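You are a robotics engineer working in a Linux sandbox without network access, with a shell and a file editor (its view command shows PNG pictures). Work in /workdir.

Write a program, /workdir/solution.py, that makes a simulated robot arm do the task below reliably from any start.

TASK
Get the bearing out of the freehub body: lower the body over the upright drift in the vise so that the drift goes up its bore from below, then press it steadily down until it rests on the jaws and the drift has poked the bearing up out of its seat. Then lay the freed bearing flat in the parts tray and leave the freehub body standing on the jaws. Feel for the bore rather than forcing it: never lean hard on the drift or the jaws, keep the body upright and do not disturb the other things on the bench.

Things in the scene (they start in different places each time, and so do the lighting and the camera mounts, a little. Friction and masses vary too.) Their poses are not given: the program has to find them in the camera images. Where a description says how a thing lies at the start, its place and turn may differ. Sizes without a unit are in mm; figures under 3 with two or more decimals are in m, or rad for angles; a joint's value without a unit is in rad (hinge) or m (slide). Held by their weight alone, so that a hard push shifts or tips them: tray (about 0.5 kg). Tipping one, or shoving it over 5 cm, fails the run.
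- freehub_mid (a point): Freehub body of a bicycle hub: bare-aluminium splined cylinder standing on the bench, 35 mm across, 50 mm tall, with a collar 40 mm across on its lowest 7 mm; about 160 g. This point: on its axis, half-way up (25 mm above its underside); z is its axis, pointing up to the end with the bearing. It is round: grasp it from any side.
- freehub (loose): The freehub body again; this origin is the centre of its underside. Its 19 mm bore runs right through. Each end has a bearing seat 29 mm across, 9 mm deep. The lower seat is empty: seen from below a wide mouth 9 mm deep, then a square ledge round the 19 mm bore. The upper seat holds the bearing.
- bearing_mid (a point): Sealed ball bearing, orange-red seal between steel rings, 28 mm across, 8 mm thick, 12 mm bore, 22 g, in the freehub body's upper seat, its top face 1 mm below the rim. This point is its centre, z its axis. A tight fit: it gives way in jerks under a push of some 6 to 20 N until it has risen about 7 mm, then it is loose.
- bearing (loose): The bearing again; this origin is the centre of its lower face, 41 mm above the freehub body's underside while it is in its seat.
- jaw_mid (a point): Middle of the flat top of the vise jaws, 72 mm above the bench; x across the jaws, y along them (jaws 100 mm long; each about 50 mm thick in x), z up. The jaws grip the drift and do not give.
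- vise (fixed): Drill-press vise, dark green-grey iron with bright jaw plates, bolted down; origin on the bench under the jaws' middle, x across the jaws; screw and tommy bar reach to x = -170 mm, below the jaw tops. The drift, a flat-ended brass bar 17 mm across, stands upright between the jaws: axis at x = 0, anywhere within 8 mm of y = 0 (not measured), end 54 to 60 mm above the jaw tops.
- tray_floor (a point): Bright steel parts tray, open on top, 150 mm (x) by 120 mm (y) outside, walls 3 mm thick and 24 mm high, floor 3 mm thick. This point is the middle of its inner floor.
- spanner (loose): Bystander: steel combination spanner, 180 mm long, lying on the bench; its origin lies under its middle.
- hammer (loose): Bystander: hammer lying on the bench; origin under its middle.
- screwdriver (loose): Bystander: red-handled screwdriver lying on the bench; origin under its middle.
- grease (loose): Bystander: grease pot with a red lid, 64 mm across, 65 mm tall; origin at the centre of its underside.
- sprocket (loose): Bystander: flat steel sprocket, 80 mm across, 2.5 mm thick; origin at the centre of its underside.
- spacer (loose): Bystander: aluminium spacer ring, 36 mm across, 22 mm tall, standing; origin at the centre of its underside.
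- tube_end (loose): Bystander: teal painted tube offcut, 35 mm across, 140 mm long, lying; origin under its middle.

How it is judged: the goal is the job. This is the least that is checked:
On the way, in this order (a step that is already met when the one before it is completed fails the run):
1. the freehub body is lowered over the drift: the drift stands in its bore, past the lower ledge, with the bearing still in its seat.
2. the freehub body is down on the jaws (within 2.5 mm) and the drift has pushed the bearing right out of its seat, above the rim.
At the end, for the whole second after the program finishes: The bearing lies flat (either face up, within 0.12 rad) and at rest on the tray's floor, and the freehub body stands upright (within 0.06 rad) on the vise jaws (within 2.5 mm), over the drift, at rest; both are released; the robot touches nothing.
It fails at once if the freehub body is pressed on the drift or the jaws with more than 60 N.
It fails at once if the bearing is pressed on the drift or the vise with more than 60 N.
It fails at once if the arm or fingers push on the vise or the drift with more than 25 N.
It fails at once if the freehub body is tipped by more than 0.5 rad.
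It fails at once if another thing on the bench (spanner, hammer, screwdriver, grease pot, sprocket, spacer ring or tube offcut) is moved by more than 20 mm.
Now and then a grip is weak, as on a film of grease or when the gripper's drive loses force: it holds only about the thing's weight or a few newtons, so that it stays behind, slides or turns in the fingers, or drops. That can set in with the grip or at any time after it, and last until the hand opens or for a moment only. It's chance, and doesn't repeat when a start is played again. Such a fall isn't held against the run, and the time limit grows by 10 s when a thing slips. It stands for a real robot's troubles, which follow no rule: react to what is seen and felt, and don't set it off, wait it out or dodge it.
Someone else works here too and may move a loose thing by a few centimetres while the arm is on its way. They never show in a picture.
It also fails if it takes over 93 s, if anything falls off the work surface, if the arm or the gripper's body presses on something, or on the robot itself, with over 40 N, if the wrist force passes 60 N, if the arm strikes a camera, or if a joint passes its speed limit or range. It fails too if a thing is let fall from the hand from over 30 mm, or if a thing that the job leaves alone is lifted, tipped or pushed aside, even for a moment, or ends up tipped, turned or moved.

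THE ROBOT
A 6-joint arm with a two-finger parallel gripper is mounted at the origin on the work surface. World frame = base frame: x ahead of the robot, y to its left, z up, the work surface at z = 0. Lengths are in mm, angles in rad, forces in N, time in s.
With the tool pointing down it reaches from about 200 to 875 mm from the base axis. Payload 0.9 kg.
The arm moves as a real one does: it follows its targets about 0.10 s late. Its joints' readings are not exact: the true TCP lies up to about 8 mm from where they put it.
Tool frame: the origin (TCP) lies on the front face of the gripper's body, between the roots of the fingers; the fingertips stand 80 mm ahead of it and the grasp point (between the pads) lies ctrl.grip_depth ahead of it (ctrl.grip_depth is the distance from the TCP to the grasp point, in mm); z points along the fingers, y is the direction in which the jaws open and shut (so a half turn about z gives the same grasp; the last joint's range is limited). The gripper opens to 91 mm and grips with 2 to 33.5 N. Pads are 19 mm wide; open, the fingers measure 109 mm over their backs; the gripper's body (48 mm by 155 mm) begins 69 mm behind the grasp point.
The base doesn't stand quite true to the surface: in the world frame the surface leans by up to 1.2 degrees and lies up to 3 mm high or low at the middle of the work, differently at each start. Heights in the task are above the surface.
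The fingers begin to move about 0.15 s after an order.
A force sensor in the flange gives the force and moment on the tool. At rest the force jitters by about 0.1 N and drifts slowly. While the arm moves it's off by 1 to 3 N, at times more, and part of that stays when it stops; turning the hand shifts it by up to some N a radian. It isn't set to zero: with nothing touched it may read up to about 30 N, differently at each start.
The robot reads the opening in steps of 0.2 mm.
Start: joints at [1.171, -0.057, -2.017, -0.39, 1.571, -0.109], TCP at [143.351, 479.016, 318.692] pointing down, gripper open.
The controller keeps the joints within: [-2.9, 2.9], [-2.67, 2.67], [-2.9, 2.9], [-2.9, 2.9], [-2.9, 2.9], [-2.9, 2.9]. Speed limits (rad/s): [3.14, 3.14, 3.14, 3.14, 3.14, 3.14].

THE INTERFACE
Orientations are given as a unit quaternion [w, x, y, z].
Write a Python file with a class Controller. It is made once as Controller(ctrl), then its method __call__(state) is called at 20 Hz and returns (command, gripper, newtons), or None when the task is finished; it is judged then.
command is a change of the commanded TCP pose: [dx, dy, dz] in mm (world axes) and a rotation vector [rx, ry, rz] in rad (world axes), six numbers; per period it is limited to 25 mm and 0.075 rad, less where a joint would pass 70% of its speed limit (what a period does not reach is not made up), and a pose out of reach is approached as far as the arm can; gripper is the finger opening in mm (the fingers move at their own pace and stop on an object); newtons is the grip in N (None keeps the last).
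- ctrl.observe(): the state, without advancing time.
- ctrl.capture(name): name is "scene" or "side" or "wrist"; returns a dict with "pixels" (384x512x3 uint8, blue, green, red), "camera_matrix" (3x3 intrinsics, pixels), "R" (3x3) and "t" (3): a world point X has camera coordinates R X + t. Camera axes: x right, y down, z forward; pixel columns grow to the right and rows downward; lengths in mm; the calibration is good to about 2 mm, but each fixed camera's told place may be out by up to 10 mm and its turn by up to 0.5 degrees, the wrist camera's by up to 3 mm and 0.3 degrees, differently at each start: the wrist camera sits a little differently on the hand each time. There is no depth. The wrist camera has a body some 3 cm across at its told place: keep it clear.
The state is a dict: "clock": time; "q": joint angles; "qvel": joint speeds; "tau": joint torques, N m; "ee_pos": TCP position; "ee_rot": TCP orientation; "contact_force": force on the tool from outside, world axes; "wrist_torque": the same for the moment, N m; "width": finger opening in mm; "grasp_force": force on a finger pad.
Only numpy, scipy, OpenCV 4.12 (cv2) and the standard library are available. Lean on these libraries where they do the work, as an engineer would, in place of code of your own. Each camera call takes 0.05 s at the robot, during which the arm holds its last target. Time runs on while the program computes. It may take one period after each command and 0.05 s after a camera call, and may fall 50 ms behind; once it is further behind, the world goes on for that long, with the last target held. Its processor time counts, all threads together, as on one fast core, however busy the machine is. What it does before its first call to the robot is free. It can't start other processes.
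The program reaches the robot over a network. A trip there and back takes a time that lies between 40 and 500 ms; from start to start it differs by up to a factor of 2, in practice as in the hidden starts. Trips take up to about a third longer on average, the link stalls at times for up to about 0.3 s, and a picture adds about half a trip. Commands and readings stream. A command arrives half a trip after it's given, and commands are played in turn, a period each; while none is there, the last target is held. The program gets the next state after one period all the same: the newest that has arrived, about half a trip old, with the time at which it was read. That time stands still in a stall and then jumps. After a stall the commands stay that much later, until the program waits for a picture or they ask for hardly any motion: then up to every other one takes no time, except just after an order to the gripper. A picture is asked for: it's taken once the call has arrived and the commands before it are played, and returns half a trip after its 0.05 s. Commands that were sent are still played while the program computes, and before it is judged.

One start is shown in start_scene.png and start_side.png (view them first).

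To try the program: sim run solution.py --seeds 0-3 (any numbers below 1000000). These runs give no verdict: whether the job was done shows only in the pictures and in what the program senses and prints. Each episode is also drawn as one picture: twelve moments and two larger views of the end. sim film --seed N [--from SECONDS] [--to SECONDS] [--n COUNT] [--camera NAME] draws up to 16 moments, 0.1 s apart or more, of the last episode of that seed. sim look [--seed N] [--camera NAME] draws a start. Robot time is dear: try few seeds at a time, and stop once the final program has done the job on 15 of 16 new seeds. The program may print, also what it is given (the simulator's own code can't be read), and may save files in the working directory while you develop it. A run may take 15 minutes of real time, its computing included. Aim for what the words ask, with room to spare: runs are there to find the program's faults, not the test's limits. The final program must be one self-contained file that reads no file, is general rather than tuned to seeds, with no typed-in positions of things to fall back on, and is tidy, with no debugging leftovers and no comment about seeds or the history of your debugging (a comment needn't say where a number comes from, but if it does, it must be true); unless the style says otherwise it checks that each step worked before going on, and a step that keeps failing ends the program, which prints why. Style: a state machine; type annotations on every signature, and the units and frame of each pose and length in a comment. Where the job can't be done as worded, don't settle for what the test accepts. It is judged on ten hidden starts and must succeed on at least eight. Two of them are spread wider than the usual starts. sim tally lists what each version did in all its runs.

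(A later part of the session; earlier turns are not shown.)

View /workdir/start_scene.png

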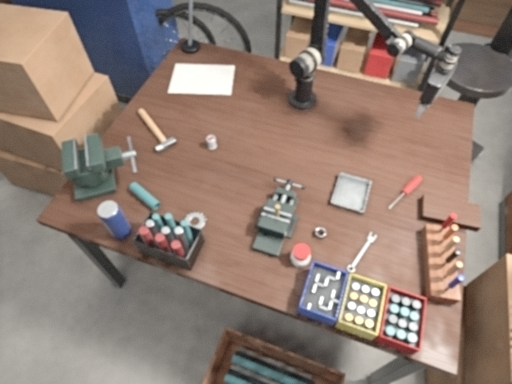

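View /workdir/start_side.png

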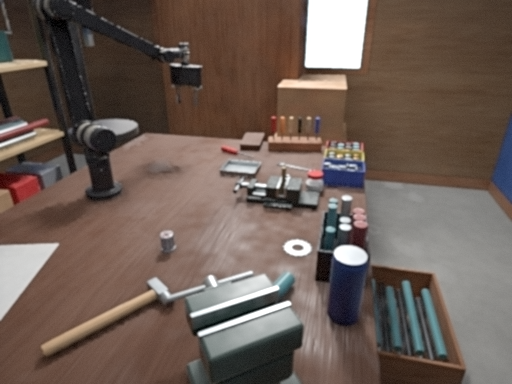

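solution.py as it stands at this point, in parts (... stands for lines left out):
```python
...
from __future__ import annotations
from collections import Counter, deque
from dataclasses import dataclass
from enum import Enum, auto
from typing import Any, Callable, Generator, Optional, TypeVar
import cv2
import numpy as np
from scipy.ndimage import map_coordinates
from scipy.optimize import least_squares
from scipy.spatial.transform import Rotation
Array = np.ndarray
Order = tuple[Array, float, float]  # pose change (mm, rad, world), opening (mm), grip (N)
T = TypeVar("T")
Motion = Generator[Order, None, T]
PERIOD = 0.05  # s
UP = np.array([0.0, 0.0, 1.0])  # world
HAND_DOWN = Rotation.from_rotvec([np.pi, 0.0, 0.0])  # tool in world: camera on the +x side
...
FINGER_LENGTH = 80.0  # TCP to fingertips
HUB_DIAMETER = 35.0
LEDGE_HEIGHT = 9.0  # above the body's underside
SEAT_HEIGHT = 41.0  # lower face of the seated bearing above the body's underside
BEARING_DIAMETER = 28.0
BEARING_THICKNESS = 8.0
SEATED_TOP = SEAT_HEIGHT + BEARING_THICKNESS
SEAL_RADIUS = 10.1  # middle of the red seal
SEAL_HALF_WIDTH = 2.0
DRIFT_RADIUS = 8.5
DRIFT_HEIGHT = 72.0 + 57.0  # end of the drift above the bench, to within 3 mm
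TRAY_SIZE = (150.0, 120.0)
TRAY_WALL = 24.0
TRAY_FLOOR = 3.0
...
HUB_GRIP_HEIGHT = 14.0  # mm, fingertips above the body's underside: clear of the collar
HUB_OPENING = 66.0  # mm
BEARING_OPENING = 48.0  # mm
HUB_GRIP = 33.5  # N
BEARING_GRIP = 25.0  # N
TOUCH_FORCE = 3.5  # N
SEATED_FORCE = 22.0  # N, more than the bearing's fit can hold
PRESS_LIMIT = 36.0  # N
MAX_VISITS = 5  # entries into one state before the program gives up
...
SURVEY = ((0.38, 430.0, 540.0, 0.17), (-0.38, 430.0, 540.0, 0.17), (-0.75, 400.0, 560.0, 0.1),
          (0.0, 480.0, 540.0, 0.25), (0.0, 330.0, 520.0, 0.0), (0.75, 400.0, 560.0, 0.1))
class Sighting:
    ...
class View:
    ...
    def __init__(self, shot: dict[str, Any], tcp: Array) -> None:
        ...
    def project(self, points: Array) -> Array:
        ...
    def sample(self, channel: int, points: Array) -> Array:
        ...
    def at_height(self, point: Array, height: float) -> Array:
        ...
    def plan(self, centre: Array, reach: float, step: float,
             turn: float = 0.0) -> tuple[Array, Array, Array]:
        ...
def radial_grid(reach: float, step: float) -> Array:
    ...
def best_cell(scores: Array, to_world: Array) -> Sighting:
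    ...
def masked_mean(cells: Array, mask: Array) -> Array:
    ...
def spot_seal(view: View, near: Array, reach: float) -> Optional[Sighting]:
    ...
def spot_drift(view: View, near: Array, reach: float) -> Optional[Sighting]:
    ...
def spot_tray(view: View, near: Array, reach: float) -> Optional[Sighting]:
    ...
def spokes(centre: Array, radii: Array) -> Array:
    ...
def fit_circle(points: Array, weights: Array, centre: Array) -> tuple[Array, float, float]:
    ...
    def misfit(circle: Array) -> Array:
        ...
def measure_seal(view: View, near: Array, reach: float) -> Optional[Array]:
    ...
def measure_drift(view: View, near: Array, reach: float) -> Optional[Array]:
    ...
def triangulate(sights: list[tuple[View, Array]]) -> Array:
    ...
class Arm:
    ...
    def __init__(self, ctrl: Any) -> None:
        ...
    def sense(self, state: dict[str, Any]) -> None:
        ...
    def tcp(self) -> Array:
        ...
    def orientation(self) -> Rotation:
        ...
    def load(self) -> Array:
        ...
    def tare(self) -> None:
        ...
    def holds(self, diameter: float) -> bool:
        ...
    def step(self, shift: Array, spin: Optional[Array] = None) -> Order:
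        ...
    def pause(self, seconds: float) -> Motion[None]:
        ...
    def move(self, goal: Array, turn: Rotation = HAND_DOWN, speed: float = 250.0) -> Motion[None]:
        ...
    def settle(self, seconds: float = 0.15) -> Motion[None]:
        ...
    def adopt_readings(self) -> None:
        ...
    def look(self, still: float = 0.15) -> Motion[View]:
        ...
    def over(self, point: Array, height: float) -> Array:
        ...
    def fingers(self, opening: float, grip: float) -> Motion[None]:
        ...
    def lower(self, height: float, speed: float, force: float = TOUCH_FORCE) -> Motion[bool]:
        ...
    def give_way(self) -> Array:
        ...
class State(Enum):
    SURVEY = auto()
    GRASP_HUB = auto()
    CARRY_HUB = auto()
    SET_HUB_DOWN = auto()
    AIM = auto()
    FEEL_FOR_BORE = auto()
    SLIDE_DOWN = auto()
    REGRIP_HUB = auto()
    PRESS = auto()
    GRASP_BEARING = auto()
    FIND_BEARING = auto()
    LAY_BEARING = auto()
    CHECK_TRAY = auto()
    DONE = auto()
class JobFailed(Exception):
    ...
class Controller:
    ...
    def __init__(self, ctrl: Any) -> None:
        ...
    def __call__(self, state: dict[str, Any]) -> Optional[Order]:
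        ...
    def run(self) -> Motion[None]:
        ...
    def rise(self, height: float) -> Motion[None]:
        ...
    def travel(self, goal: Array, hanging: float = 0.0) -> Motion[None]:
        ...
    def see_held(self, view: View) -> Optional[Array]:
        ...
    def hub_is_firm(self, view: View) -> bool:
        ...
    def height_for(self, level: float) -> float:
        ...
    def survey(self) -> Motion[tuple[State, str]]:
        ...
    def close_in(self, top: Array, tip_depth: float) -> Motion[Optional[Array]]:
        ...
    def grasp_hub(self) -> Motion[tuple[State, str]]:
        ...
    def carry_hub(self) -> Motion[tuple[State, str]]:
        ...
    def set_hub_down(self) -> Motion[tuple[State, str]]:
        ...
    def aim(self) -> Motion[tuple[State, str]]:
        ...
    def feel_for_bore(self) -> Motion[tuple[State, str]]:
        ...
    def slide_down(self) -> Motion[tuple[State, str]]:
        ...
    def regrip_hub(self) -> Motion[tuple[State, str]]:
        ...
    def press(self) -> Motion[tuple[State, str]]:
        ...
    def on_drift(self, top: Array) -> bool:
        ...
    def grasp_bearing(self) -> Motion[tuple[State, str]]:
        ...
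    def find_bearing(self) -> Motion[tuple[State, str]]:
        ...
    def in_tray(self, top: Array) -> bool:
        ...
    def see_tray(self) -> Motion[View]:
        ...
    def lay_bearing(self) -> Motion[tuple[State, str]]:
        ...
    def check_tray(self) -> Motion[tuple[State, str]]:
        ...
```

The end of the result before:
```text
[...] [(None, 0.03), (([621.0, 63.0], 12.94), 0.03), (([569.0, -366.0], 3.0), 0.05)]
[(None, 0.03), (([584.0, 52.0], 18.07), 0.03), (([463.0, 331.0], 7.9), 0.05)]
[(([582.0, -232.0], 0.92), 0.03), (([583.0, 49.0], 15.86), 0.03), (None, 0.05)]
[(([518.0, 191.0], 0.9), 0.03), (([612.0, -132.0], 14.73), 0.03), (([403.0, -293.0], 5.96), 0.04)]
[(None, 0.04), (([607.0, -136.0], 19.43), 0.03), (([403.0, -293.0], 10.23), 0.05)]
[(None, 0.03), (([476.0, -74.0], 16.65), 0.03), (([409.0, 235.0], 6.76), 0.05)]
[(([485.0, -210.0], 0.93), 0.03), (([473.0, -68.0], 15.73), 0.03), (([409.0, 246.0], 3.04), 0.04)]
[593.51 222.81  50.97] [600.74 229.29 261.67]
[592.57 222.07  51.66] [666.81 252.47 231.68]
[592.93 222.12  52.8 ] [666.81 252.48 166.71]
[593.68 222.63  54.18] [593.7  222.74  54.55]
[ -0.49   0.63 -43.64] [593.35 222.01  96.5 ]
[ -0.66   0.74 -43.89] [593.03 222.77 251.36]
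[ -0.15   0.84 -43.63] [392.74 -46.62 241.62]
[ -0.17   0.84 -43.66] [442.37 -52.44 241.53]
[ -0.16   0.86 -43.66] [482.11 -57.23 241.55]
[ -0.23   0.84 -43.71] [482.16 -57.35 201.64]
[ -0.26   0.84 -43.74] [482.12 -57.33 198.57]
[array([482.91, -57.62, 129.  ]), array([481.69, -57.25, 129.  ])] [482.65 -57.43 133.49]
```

```bash
cd /workdir; sed -i 's/^SEAL_RADIUS = 10.1 /SEAL_RADIUS = 10.0 /' solution.py
cat > tail.py <<'E'

import pickle, sys
_C = Controller
class _P:
    def __init__(s,c,o): s.c=c; s.o=o; s.grip_depth=c.grip_depth
    def observe(s): return s.c.observe()
    def capture(s,n):
        d=s.c.capture(n); s.o.rec.append((s.o.tag(),d,s.c.observe())); return d
class Controller(_C):
    def __init__(s,ctrl):
        s.rec=[]; s.log=[]; super().__init__(_P(ctrl,s)); s.id=int(abs(s.arm.state['ee_pos'][0]*1000))%100000
        print('id',s.id)
    def tag(s):
        g=s.orders.gi_yieldfrom if not s.orders.gi_running else None
        if g is not None: s._t=g.__name__
        return getattr(s,'_t','')
    def __call__(s,st):
        s.log.append((s.tag(),s.arm.target.copy(),st,s.arm.zero.copy(),s.held.copy(),s.drift.copy()))
        r=None
        try: r=super().__call__(st)
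        finally:
            if r is None or st['clock']>91: pickle.dump((s.rec,s.log),open(f'data/r{s.id}.pk','wb'))
        return r
E
cat > dbg.sh <<'E'
cat solution.py tail.py > dbg.py; sim run dbg.py --seeds $1
E
sh dbg.sh 1-3
```

```text
seed 1: ran (39.72 s, 0.35 s of it while the program computed)
  peaks (forces smoothed over 0.04 s; joint_speed as a share of its limit): {'wrist_N': 22.76, 'joint_speed': 0.32}
  printed:
    id 42248
      4.5 s SURVEY: body at [593. 224.], drift at [482. -55.], tray at [ 610. -208.]
     11.9 s GRASP_HUB: holding the body, opening 35.4 mm
     15.0 s CARRY_HUB: at the vise
     18.0 s AIM: drift's end at [482.9 -57.6 135.1]
     20.6 s FEEL_FOR_BORE: the drift went straight into the bore
     22.6 s SLIDE_DOWN: the drift stands in the bore, up to the bearing
     27.2 s PRESS: body stopped after 16.1 mm, greatest force 23 N
     29.5 s GRASP_BEARING: holding the bearing, opening 27.1 mm
     35.4 s LAY_BEARING: laid the bearing down
    Stopped: cannot see the tray any more
seed 2: ran (40.24 s, 0.35 s of it while the program computed)
  peaks (forces smoothed over 0.04 s; joint_speed as a share of its limit): {'wrist_N': 24.94, 'joint_speed': 0.32}; upsets: ['tray was moved 19 mm at 31.6 s']
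  printed:
    id 42961
      5.0 s SURVEY: body at [ 501. -358.], drift at [ 416. -114.], tray at [476. 396.]
     12.1 s GRASP_HUB: holding the body, opening 35.4 mm
     15.0 s CARRY_HUB: at the vise
     18.1 s AIM: drift's end at [ 416.8 -115.   132.7]
     20.6 s FEEL_FOR_BORE: the drift went straight into the bore
     22.6 s SLIDE_DOWN: the drift stands in the bore, up to the bearing
     27.1 s PRESS: body stopped after 19.2 mm, greatest force 23 N
     29.5 s GRASP_BEARING: holding the bearing, opening 27.1 mm
     35.9 s LAY_BEARING: laid the bearing down
    Stopped: cannot see the tray any more
seed 3: ran (47.59 s, 0.37 s of it while the program computed)
  peaks (forces smoothed over 0.04 s; joint_speed as a share of its limit): {'wrist_N': 23.75, 'joint_speed': 0.32}; upsets: ['tray was moved 25 mm at 38.6 s']
  printed:
    id 44351
      4.7 s SURVEY: body at [ 584. -232.], drift at [585.  50.], tray at [465. 331.]
     11.0 s GRASP_HUB: holding the body, opening 35.2 mm
     13.9 s CARRY_HUB: at the vise
     16.5 s AIM: drift's end at [584.7  49.3 132.1]
     28.6 s FEEL_FOR_BORE: felt the bore 3.9 mm off
     30.9 s SLIDE_DOWN: the drift stands in the bore, up to the bearing
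     35.5 s PRESS: body stopped after 16.8 mm, greatest force 23 N
     37.9 s GRASP_BEARING: holding the bearing, opening 26.9 mm
     44.1 s LAY_BEARING: laid the bearing down
     46.2 s CHECK_TRAY: the bearing lies flat, 3 mm from the middle
seed 1 drawn, picture: /workdir/pics/film_11_1.png
seed 2 drawn, picture: /workdir/pics/film_11_2.png
seed 3 drawn, picture: /workdir/pics/film_11_3.png
3 run
```

View /workdir/pics/film_11_1.png

```bash
cd /workdir; cat > show.py <<'E'
import pickle,sys,cv2,numpy as np
from scipy.spatial.transform import Rotation as Ro
np.set_printoptions(precision=2,suppress=True,linewidth=200)
rec,log=pickle.load(open(f'data/r{sys.argv[1]}.pk','rb'))
im=[cv2.putText(d['pixels'].copy(),f"{i} {t} {s['clock']:.1f}",(5,375),0,.6,(0,255,255)) for i,(t,d,s) in enumerate(rec)]
if len(sys.argv)>5: im=im[int(sys.argv[5]):]
im=im[:20]
while len(im)%4: im.append(im[0]*0)
cv2.imwrite('m.png',np.vstack([np.hstack(im[i:i+4]) for i in range(0,len(im),4)]))
if len(sys.argv)>2:
  for t,p,s,z,h,dr in [l for l in log if float(sys.argv[2])<=l[2]['clock']<=float(sys.argv[3])][::int(sys.argv[4])]:
    print(t[:6],f"{s['clock']:.2f}",(p+h-dr).round(1),(s['ee_pos']+h-dr).round(2),((Ro.from_quat(s['ee_rot'],scalar_first=True)*Ro.from_rotvec([np.pi,0,0]).inv()).as_rotvec()*1e3).round(0),(s['contact_force']-z[:3]).round(1),(s['wrist_torque']-z[3:]),round(s['width'],1),round(s['grasp_force']))
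E
python3 show.py 44351 16.5 36 4
```

View /workdir/m.png

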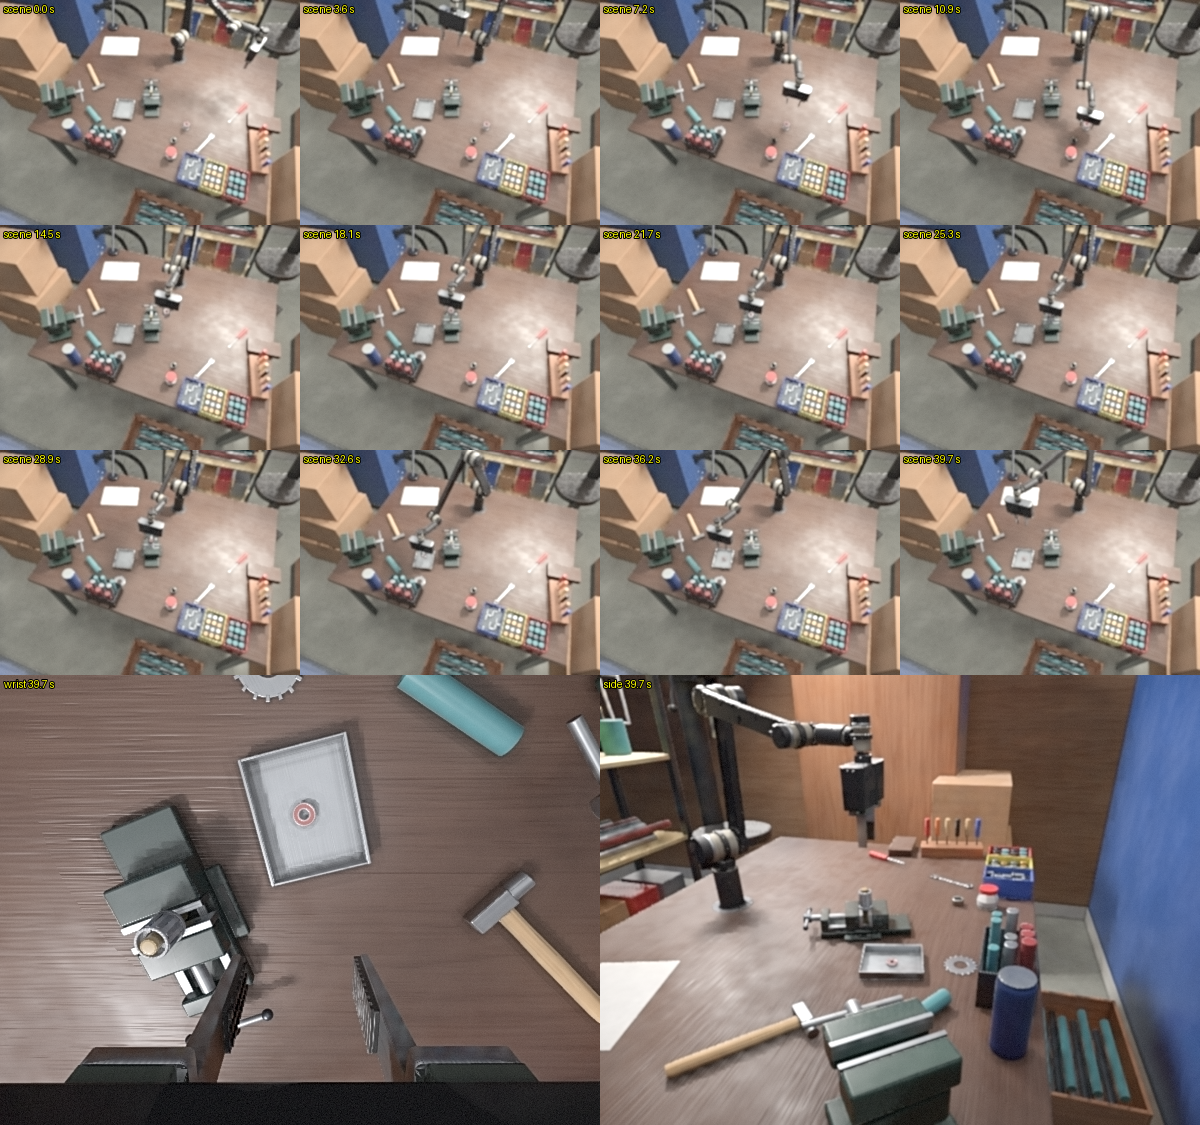

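```text
aim 16.53 [ 0.  0. 57.] [-8.64 -1.07 58.44] [-1. -1. -0.] [ 0.1  0.1 -3. ] [ 0.03 -0.03 -0.01] 35.2 33
feel_f 16.73 [ 0.  0. 57.] [-0.04 -1.52 56.96] [-2. -0. -2.] [-0.3 -0.4 -2.8] [-0.01 -0.03 -0.01] 35.2 33
feel_f 16.93 [ 0.  0. 57.] [ 0.09 -1.32 56.94] [-2.  0. -2.] [-0.6  0.2 -2.3] [-0.   -0.01 -0.01] 35.2 33
feel_f 17.13 [ 0.   0.  54.6] [ 0.13 -0.81 56.49] [-2.  0. -1.] [0.3 0.7 0.3] [0.02 0.01 0.01] 35.2 33
feel_f 17.33 [ 0.   0.  52.2] [ 0.85 -0.82 55.09] [-2. -2. -1.] [0.8 0.3 0.5] [0.01 0.   0.02] 35.2 33
feel_f 17.53 [ 0.   0.  49.8] [ 0.34 -0.82 51.91] [-2. -1. -1.] [ 0.7  0.1 -0.1] [ 0.01 -0.    0.01] 35.2 33
feel_f 17.73 [ 0.   0.  47.4] [ 0.14 -0.81 49.25] [-2. -0. -1.] [1.2 0.6 0.6] [-0.   -0.01  0.02] 35.2 33
feel_f 17.93 [ 0.  0. 45.] [ 0.08 -0.85 46.77] [-2. -0. -1.] [1.4 0.6 0.7] [ 0.02 -0.02  0.01] 35.2 33
feel_f 18.13 [ 0.   0.  42.6] [ 0.08 -1.06 44.34] [-2. -0. -1.] [ 1.3 -0.6  1.1] [ 0.01 -0.01 -0.01] 35.2 33
feel_f 18.33 [ 0.   0.  40.2] [ 0.09 -1.18 41.93] [-2. -0. -2.] [1.8 0.3 1.3] [-0.   -0.02 -0.01] 35.2 33
feel_f 18.53 [ 0.   0.  37.8] [ 0.09 -1.2  39.53] [-2. -0. -2.] [ 1.7 -0.2  0.4] [-0.01  0.    0.01] 35.2 33
feel_f 18.73 [ 0.   0.  35.4] [ 0.52 -1.2  38.05] [-2. -2. -1.] [0.5 0.8 3.3] [ 0.02  0.15 -0.  ] 35.2 34
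feel_f 18.93 [ 0.4  0.3 36.2] [ 1.22 -1.2  38.  ] [-2. -6. -1.] [-0.6  0.3  6.8] [0.04 0.29 0.02] 35.2 34
feel_f 19.13 [-0.2  0.7 36.2] [ 1.16 -1.21 37.97] [-2. -5. -2.] [0.9 0.9 8. ] [0.05 0.02 0.02] 35.2 34
feel_f 19.33 [-0.9  0.1 36.2] [ 1.16 -1.21 37.97] [-2. -5. -2.] [0.7 0.4 8. ] [0.04 0.03 0.01] 35.2 34
feel_f 19.53 [-0.6 -0.8 36.2] [ 1.1  -1.29 37.98] [-2. -5. -3.] [1.5 0.7 8.3] [ 0.13 -0.1   0.01] 35.2 34
feel_f 19.73 [ 0.3 -1.2 36.2] [ 1.11 -1.43 37.96] [-1. -5. -4.] [1.4 1.4 8.2] [ 0.24 -0.05 -0.  ] 35.2 34
feel_f 19.93 [ 1.2 -0.6 36.2] [ 1.25 -1.44 37.95] [-1. -5. -4.] [-0.1  1.9  9. ] [0.25 0.21 0.  ] 35.2 34
feel_f 20.13 [ 1.4  0.3 36.2] [ 1.62 -1.47 37.89] [-1. -4. -4.] [-1.8  1.1  9.7] [0.16 0.52 0.01] 35.2 34
feel_f 20.33 [ 1.   1.2 36.2] [ 1.79 -1.37 37.92] [-2. -4. -3.] [-2.   0.2  9.6] [0.01 0.42 0.  ] 35.2 34
feel_f 20.53 [ 0.1  1.6 36.2] [ 1.76 -1.18 37.94] [-4. -4. -3.] [-1.4  0.4  9. ] [0.02 0.36 0.02] 35.2 34
feel_f 20.73 [-0.9  1.5 36.2] [ 1.59 -1.16 37.96] [-4. -5. -4.] [-0.1  0.   8.7] [ 0.01  0.05 -0.01] 35.2 34
feel_f 20.93 [-1.7  0.8 36.2] [ 1.02 -1.5  37.98] [-2. -5. -7.] [2.4 0.1 7.8] [ 0.03 -0.21 -0.  ] 35.2 34
feel_f 21.13 [-1.9 -0.2 36.2] [ 0.38 -1.56 37.95] [-2. -5. -6.] [2.3 0.5 7.6] [ 0.06 -0.21 -0.  ] 35.2 34
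feel_f 21.33 [-1.6 -1.1 36.2] [ 0.07 -1.6  37.91] [-2. -5. -4.] [1.9 0.  8.1] [ 0.06 -0.16  0.  ] 35.2 34
feel_f 21.53 [-0.9 -1.8 36.2] [ 0.09 -1.78 37.9 ] [-1. -5. -4.] [1.9 1.1 8. ] [ 0.25 -0.13  0.01] 35.2 34
feel_f 21.73 [ 0.  -2.2 36.2] [ 0.13 -1.89 37.91] [ 0. -5. -3.] [1.9 1.5 8.1] [ 0.34 -0.07 -0.01] 35.2 34
feel_f 21.93 [ 1.  -2.  36.2] [ 0.53 -1.92 37.84] [ 0. -4. -3.] [-1.1  1.2 10.6] [0.29 0.48 0.01] 35.2 34
feel_f 22.13 [ 1.8 -1.4 36.2] [ 1.4  -2.12 37.89] [-1. -4. -0.] [-1.3  0.7  9.4] [0.16 0.54 0.01] 35.2 34
feel_f 22.33 [ 2.3 -0.5 36.2] [ 2.21 -2.21 37.93] [-1. -4. -1.] [-1.5  1.1  9.9] [0.12 0.45 0.01] 35.2 34
feel_f 22.53 [ 2.4  0.5 36.2] [ 2.67 -2.16 37.95] [-2. -4. -2.] [-1.3 -0.2  9.6] [0.03 0.5  0.02] 35.2 34
feel_f 22.73 [ 2.1  1.4 36.2] [ 2.66 -1.89 37.96] [-5. -4. -3.] [-1.5  0.  10.1] [0.02 0.49 0.02] 35.2 34
feel_f 22.93 [ 1.4  2.1 36.2] [ 2.63 -1.71 37.98] [-7. -4. -3.] [-0.7  0.   9.7] [0.01 0.42 0.01] 35.2 34
feel_f 23.13 [ 0.5  2.6 36.2] [ 2.62 -1.83 37.96] [-6. -4. -5.] [-1.   0.2  9.9] [0.01 0.4  0.01] 35.2 34
feel_f 23.33 [-0.5  2.6 36.2] [ 2.27 -1.83 38.05] [-6. -5. -6.] [2.7 0.1 8.1] [ 0.01 -0.16  0.01] 35.2 34
feel_f 23.53 [-1.4  2.3 36.2] [ 1.41 -1.79 38.02] [-6. -5. -8.] [2.3 0.2 7.3] [ 0.01 -0.19  0.01] 35.2 34
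feel_f 23.73 [-2.2  1.7 36.2] [ 0.46 -1.73 37.99] [-5. -5. -8.] [2.6 0.7 8.1] [ 0.01 -0.22 -0.  ] 35.2 34
feel_f 23.93 [-2.7  0.8 36.2] [-0.29 -1.76 37.94] [-4. -5. -8.] [2.7 0.2 8. ] [ 0.   -0.26  0.01] 35.2 34
feel_f 24.13 [-2.9 -0.1 36.2] [-0.76 -1.94 37.88] [-2. -5. -7.] [2.2 0.6 7.6] [ 0.05 -0.2  -0.01] 35.2 34
feel_f 24.33 [-2.7 -1.1 36.2] [-1.02 -1.98 37.83] [-2. -5. -5.] [2.  1.1 7.9] [ 0.09 -0.24 -0.01] 35.2 34
feel_f 24.53 [-2.3 -2.  36.2] [-1.02 -2.1  37.82] [-1. -5. -4.] [2.5 1.4 8.1] [ 0.21 -0.21 -0.  ] 35.2 34
feel_f 24.73 [-1.5 -2.7 36.2] [-0.99 -2.27 37.81] [-0. -5. -3.] [2.2 1.9 7.8] [ 0.34 -0.19 -0.02] 35.2 34
feel_f 24.93 [-0.6 -3.1 36.2] [-0.9  -2.47 37.79] [ 0. -4. -2.] [0.4 2.2 8.1] [0.39 0.16 0.  ] 35.2 34
feel_f 25.13 [ 0.4 -3.1 36.2] [-0.31 -2.7  37.78] [ 0. -4.  1.] [-1.6  2.5  9.6] [0.33 0.51 0.02] 35.2 34
feel_f 25.33 [ 1.4 -2.9 36.2] [ 0.73 -3.07 37.89] [-0. -4.  0.] [-1.3  0.9 10.2] [0.21 0.47 0.03] 35.2 34
feel_f 25.53 [ 2.2 -2.4 36.2] [ 1.74 -3.21 37.94] [-1. -4.  0.] [-1.2  0.5  9. ] [0.12 0.43 0.02] 35.2 34
feel_f 25.73 [ 2.9 -1.6 36.2] [ 2.61 -3.28 37.96] [-1. -4. -1.] [-1.8  0.2  9.8] [ 0.1   0.45 -0.01] 35.2 34
feel_f 25.93 [ 3.3 -0.7 36.2] [ 3.19 -3.22 37.96] [-2. -4. -2.] [-1.8 -0.2 10.6] [0.05 0.59 0.03] 35.2 34
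feel_f 26.13 [ 3.4  0.3 36.2] [ 3.35 -2.97 37.95] [-5. -4. -2.] [-3.   0.5 10.9] [0.01 0.8  0.04] 35.2 34
feel_f 26.33 [ 3.2  1.3 36.2] [ 3.36 -2.65 37.96] [-8. -3. -2.] [-3.2 -0.2 10.6] [-0.02  0.81  0.03] 35.2 34
feel_f 26.53 [ 2.8  2.1 36.2] [ 3.36 -2.67 37.96] [-8. -3. -4.] [-2.9  0.3 10.7] [-0.01  0.83  0.04] 35.2 34
feel_f 26.73 [ 2.1  2.9 36.2] [ 3.35 -2.55 37.97] [-9. -3. -5.] [-3.1 -0.8 10.6] [-0.12  0.83  0.05] 35.2 34
feel_f 26.93 [ 1.2  3.4 36.2] [ 3.22 -2.44 38.  ] [-10.  -4.  -6.] [-1.5 -1.5 10.3] [-0.21  0.55  0.04] 35.2 34
feel_f 27.13 [ 0.3  3.6 36.2] [ 2.86 -2.34 38.08] [-10.  -5.  -7.] [ 1.2 -1.7  8.5] [-0.26 -0.01  0.01] 35.2 34
feel_f 27.33 [-0.7  3.6 36.2] [ 2.08 -1.87 38.06] [-10.  -5.  -6.] [ 1.8 -1.1  7.6] [-0.1  -0.18 -0.01] 35.2 34
feel_f 27.53 [-1.7  3.3 36.2] [ 1.08 -1.58 38.02] [-9. -5. -9.] [ 1.5 -0.4  7.6] [-0.01 -0.19  0.  ] 35.2 34
feel_f 27.73 [-2.5  2.8 36.2] [ 0.11 -1.5  37.97] [-9. -5. -9.] [ 2.5 -0.9  7.5] [-0.02 -0.2  -0.01] 35.2 34
feel_f 27.93 [-3.2  2.  36.2] [-0.75 -1.45 37.91] [-8. -5. -8.] [ 3.  -1.2  7.6] [-0.02 -0.28  0.01] 35.2 34
feel_f 28.13 [-3.7  1.2 36.2] [-1.45 -1.57 37.8 ] [-6. -5. -7.] [ 2.  -0.4  7.3] [-0.02 -0.23 -0.02] 35.2 34
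feel_f 28.33 [-3.9  0.2 36.2] [-1.98 -1.87 37.62] [-3. -4. -6.] [ 2.6 -0.4  7.7] [ 0.02 -0.25 -0.01] 35.2 34
feel_f 28.53 [-3.9 -0.7 35.7] [-4.12 -0.22 35.11] [-1.  2. -1.] [6.5 2.  0.5] [ 0.27 -1.02 -0.01] 35.2 34
slide_ 28.73 [-3.5 -1.1 32.4] [-4.   -0.6  34.45] [-0.  1.  2.] [5.6 1.5 1.6] [ 0.3  -0.8   0.01] 35.2 34
slide_ 28.93 [-2.9 -0.9 28.8] [-3.56 -1.17 31.16] [-1.  1.  1.] [4.4 2.1 1.3] [ 0.38 -0.71  0.  ] 35.2 34
slide_ 29.13 [-2.5 -0.6 25.2] [-3.23 -1.22 27.25] [-1.  2. -0.] [2.7 3.2 1.6] [ 0.47 -0.48  0.02] 35.2 34
slide_ 29.33 [-2.3 -0.3 21.6] [-2.96 -1.25 23.48] [-1.  2. -1.] [2.  2.2 2. ] [ 0.54 -0.29 -0.  ] 35.2 34
slide_ 29.53 [-2.1 -0.  18. ] [-2.49 -1.37 20.16] [-2.  1. -1.] [2.4 2.8 1.6] [ 0.52 -0.28  0.02] 35.2 34
slide_ 29.73 [-2.   0.3 14.4] [-2.12 -1.46 16.8 ] [-2.  1. -2.] [2.3 3.  1.7] [ 0.48 -0.26  0.01] 35.2 34
slide_ 29.93 [-1.8  0.5 11.8] [-1.96 -1.46 13.23] [-2.  1. -3.] [2.8 2.8 1.8] [ 0.49 -0.22  0.01] 35.2 34
slide_ 30.13 [-1.7  0.8 10.2] [-1.86 -1.35 11.13] [-3.  1. -3.] [1.8 1.7 1.5] [ 0.36 -0.14 -0.01] 35.2 34
slide_ 30.33 [-1.7  0.9  8.6] [-1.8  -1.22  9.48] [-4.  1. -3.] [1.4 0.6 0.4] [ 0.19 -0.09  0.  ] 35.2 33
slide_ 30.53 [-1.7  0.9  7. ] [-1.79 -1.1   7.84] [-4.  1. -3.] [ 0.8 -0.1  0.1] [ 0.06 -0.05 -0.01] 35.2 34
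slide_ 30.73 [-1.7  0.9  6.6] [-1.81 -0.93  6.41] [-4.  1. -2.] [1.1 0.2 0.9] [ 0.01 -0.01  0.02] 35.2 33
press 31.06 [-1.7  0.5  5.8] [-1.69 -0.77  6.47] [-2.  0. -2.] [1.4 0.2 1.1] [ 0.02 -0.01  0.02] 35.2 33
press 31.26 [-1.7  0.5  4.6] [-1.32 -0.67  5.97] [-2. -1. -2.] [0.5 0.3 1.6] [0.02 0.04 0.02] 35.2 34
press 31.46 [-1.7  0.5  3.4] [-0.79 -0.63  5.9 ] [-2. -4. -2.] [-0.   0.2  5.3] [0.03 0.19 0.01] 35.2 34
press 31.66 [-1.8  0.5  2.2] [-0.46 -0.56  5.77] [-2. -6. -1.] [-3.7  0.3 10.6] [0.05 0.77 0.01] 35.2 34
press 31.86 [-2.4  0.6  1. ] [-0.46 -0.51  5.69] [-2. -8. -1.] [-5.7 -0.3 14. ] [0.01 1.22 0.01] 35.2 34
press 32.06 [-3.   0.6 -0.2] [-0.78 -0.45  4.14] [-2. -8. -1.] [-0.   1.3  9. ] [0.05 0.22 0.02] 35.2 34
press 32.26 [-3.   0.6 -1.4] [-0.92 -0.48  2.72] [-2. -8. -1.] [1.6 0.4 7.9] [ 0.01 -0.12  0.03] 35.2 33
press 32.46 [-3.   0.6 -2.6] [-0.89 -0.49  1.72] [-2. -9. -1.] [ 0.6 -0.1  8.6] [ 0.02 -0.04 -0.01] 35.2 34
press 32.66 [-3.   0.6 -3.8] [-2.77 -0.57 -2.86] [-2. -0. -2.] [ 3.5 -0.4  0.5] [-0.01 -0.7  -0.  ] 35.2 33
press 32.86 [-2.6  0.6 -5. ] [-2.68 -0.29 -4.47] [-1.  0. -2.] [4.6 0.9 2. ] [ 0.12 -0.59 -0.  ] 35.2 34
press 33.06 [-2.3  0.7 -6.2] [-2.58 -0.32 -5.68] [-1.  1. -1.] [4.3 1.7 2. ] [ 0.19 -0.54  0.01] 35.2 34
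press 33.26 [-2.   0.8 -7.4] [-2.43 -0.41 -6.97] [-2.  1. -1.] [3.3 1.3 1.7] [ 0.13 -0.4   0.01] 35.2 34
press 33.46 [-1.8  0.8 -8.6] [-2.29 -0.47 -8.27] [-2.  2. -1.] [2.2 0.2 1. ] [ 0.09 -0.27  0.  ] 35.2 34
press 33.66 [-1.8  0.8 -9.8] [-1.88 -0.53 -8.56] [-3. -0. -2.] [-0.4  0.6  4.6] [0.05 0.2  0.01] 35.2 34
press 33.86 [ -1.9   0.8 -11. ] [-1.3  -0.53 -8.61] [-3. -3. -2.] [-1.2  0.8  8.6] [0.09 0.38 0.02] 35.2 34
press 34.06 [ -2.1   0.9 -12.2] [-0.78 -0.52 -8.64] [-3. -6. -2.] [-1.6  0.2 10.3] [0.11 0.48 0.01] 35.2 34
press 34.26 [ -2.3   0.9 -13.4] [-0.36 -0.52 -8.67] [-3. -9. -2.] [-3.1  0.3 13.1] [0.11 0.82 0.03] 35.2 34
press 34.46 [ -3.    1.  -14.6] [-0.35 -0.48 -8.72] [ -3. -10.  -2.] [-6.7  0.2 17.3] [0.06 1.4  0.05] 35.2 34
press 34.66 [ -4.    1.  -15.8] [-0.52 -0.48 -8.78] [ -3. -13.  -2.] [-7.3 -0.1 19.7] [0.05 1.62 0.02] 35.2 34
press 34.86 [ -4.9   1.1 -17. ] [-0.71 -0.48 -8.84] [ -3. -16.  -2.] [-8.4  0.1 23.1] [0.04 1.83 0.03] 35.2 34
press 35.06 [-1.1 -0.3 -9.6] [-0.76 -0.48 -8.77] [ -3. -16.  -2.] [-3.6  0.3 17.1] [0.05 0.9  0.01] 35.2 34
press 35.26 [-0.7 -0.5 -8.8] [-0.21 -0.6  -8.58] [-2. -4. -3.] [1.6 1.  6. ] [ 0.2  -0.22  0.01] 35.2 34
press 35.46 [-0.7 -0.5 -8.8] [ -1.3   -1.38 -10.01] [-3.  3. -2.] [0.4 0.5 2.7] [0. 0. 0.] 44.1 0
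grasp_ 35.66 [-0.7 -0.5  0.2] [ -1.42  -1.76 -10.02] [-3.  4. -2.] [ 1.2 -0.1  2.9] [ 0.   -0.01  0.  ] 48.0 0
grasp_ 35.86 [-0.7 -0.5 26. ] [-1.57 -1.77  5.54] [-2.  4. -2.] [ 0.8 -0.8  0.6] [ 0. -0.  0.] 48.0 0
```

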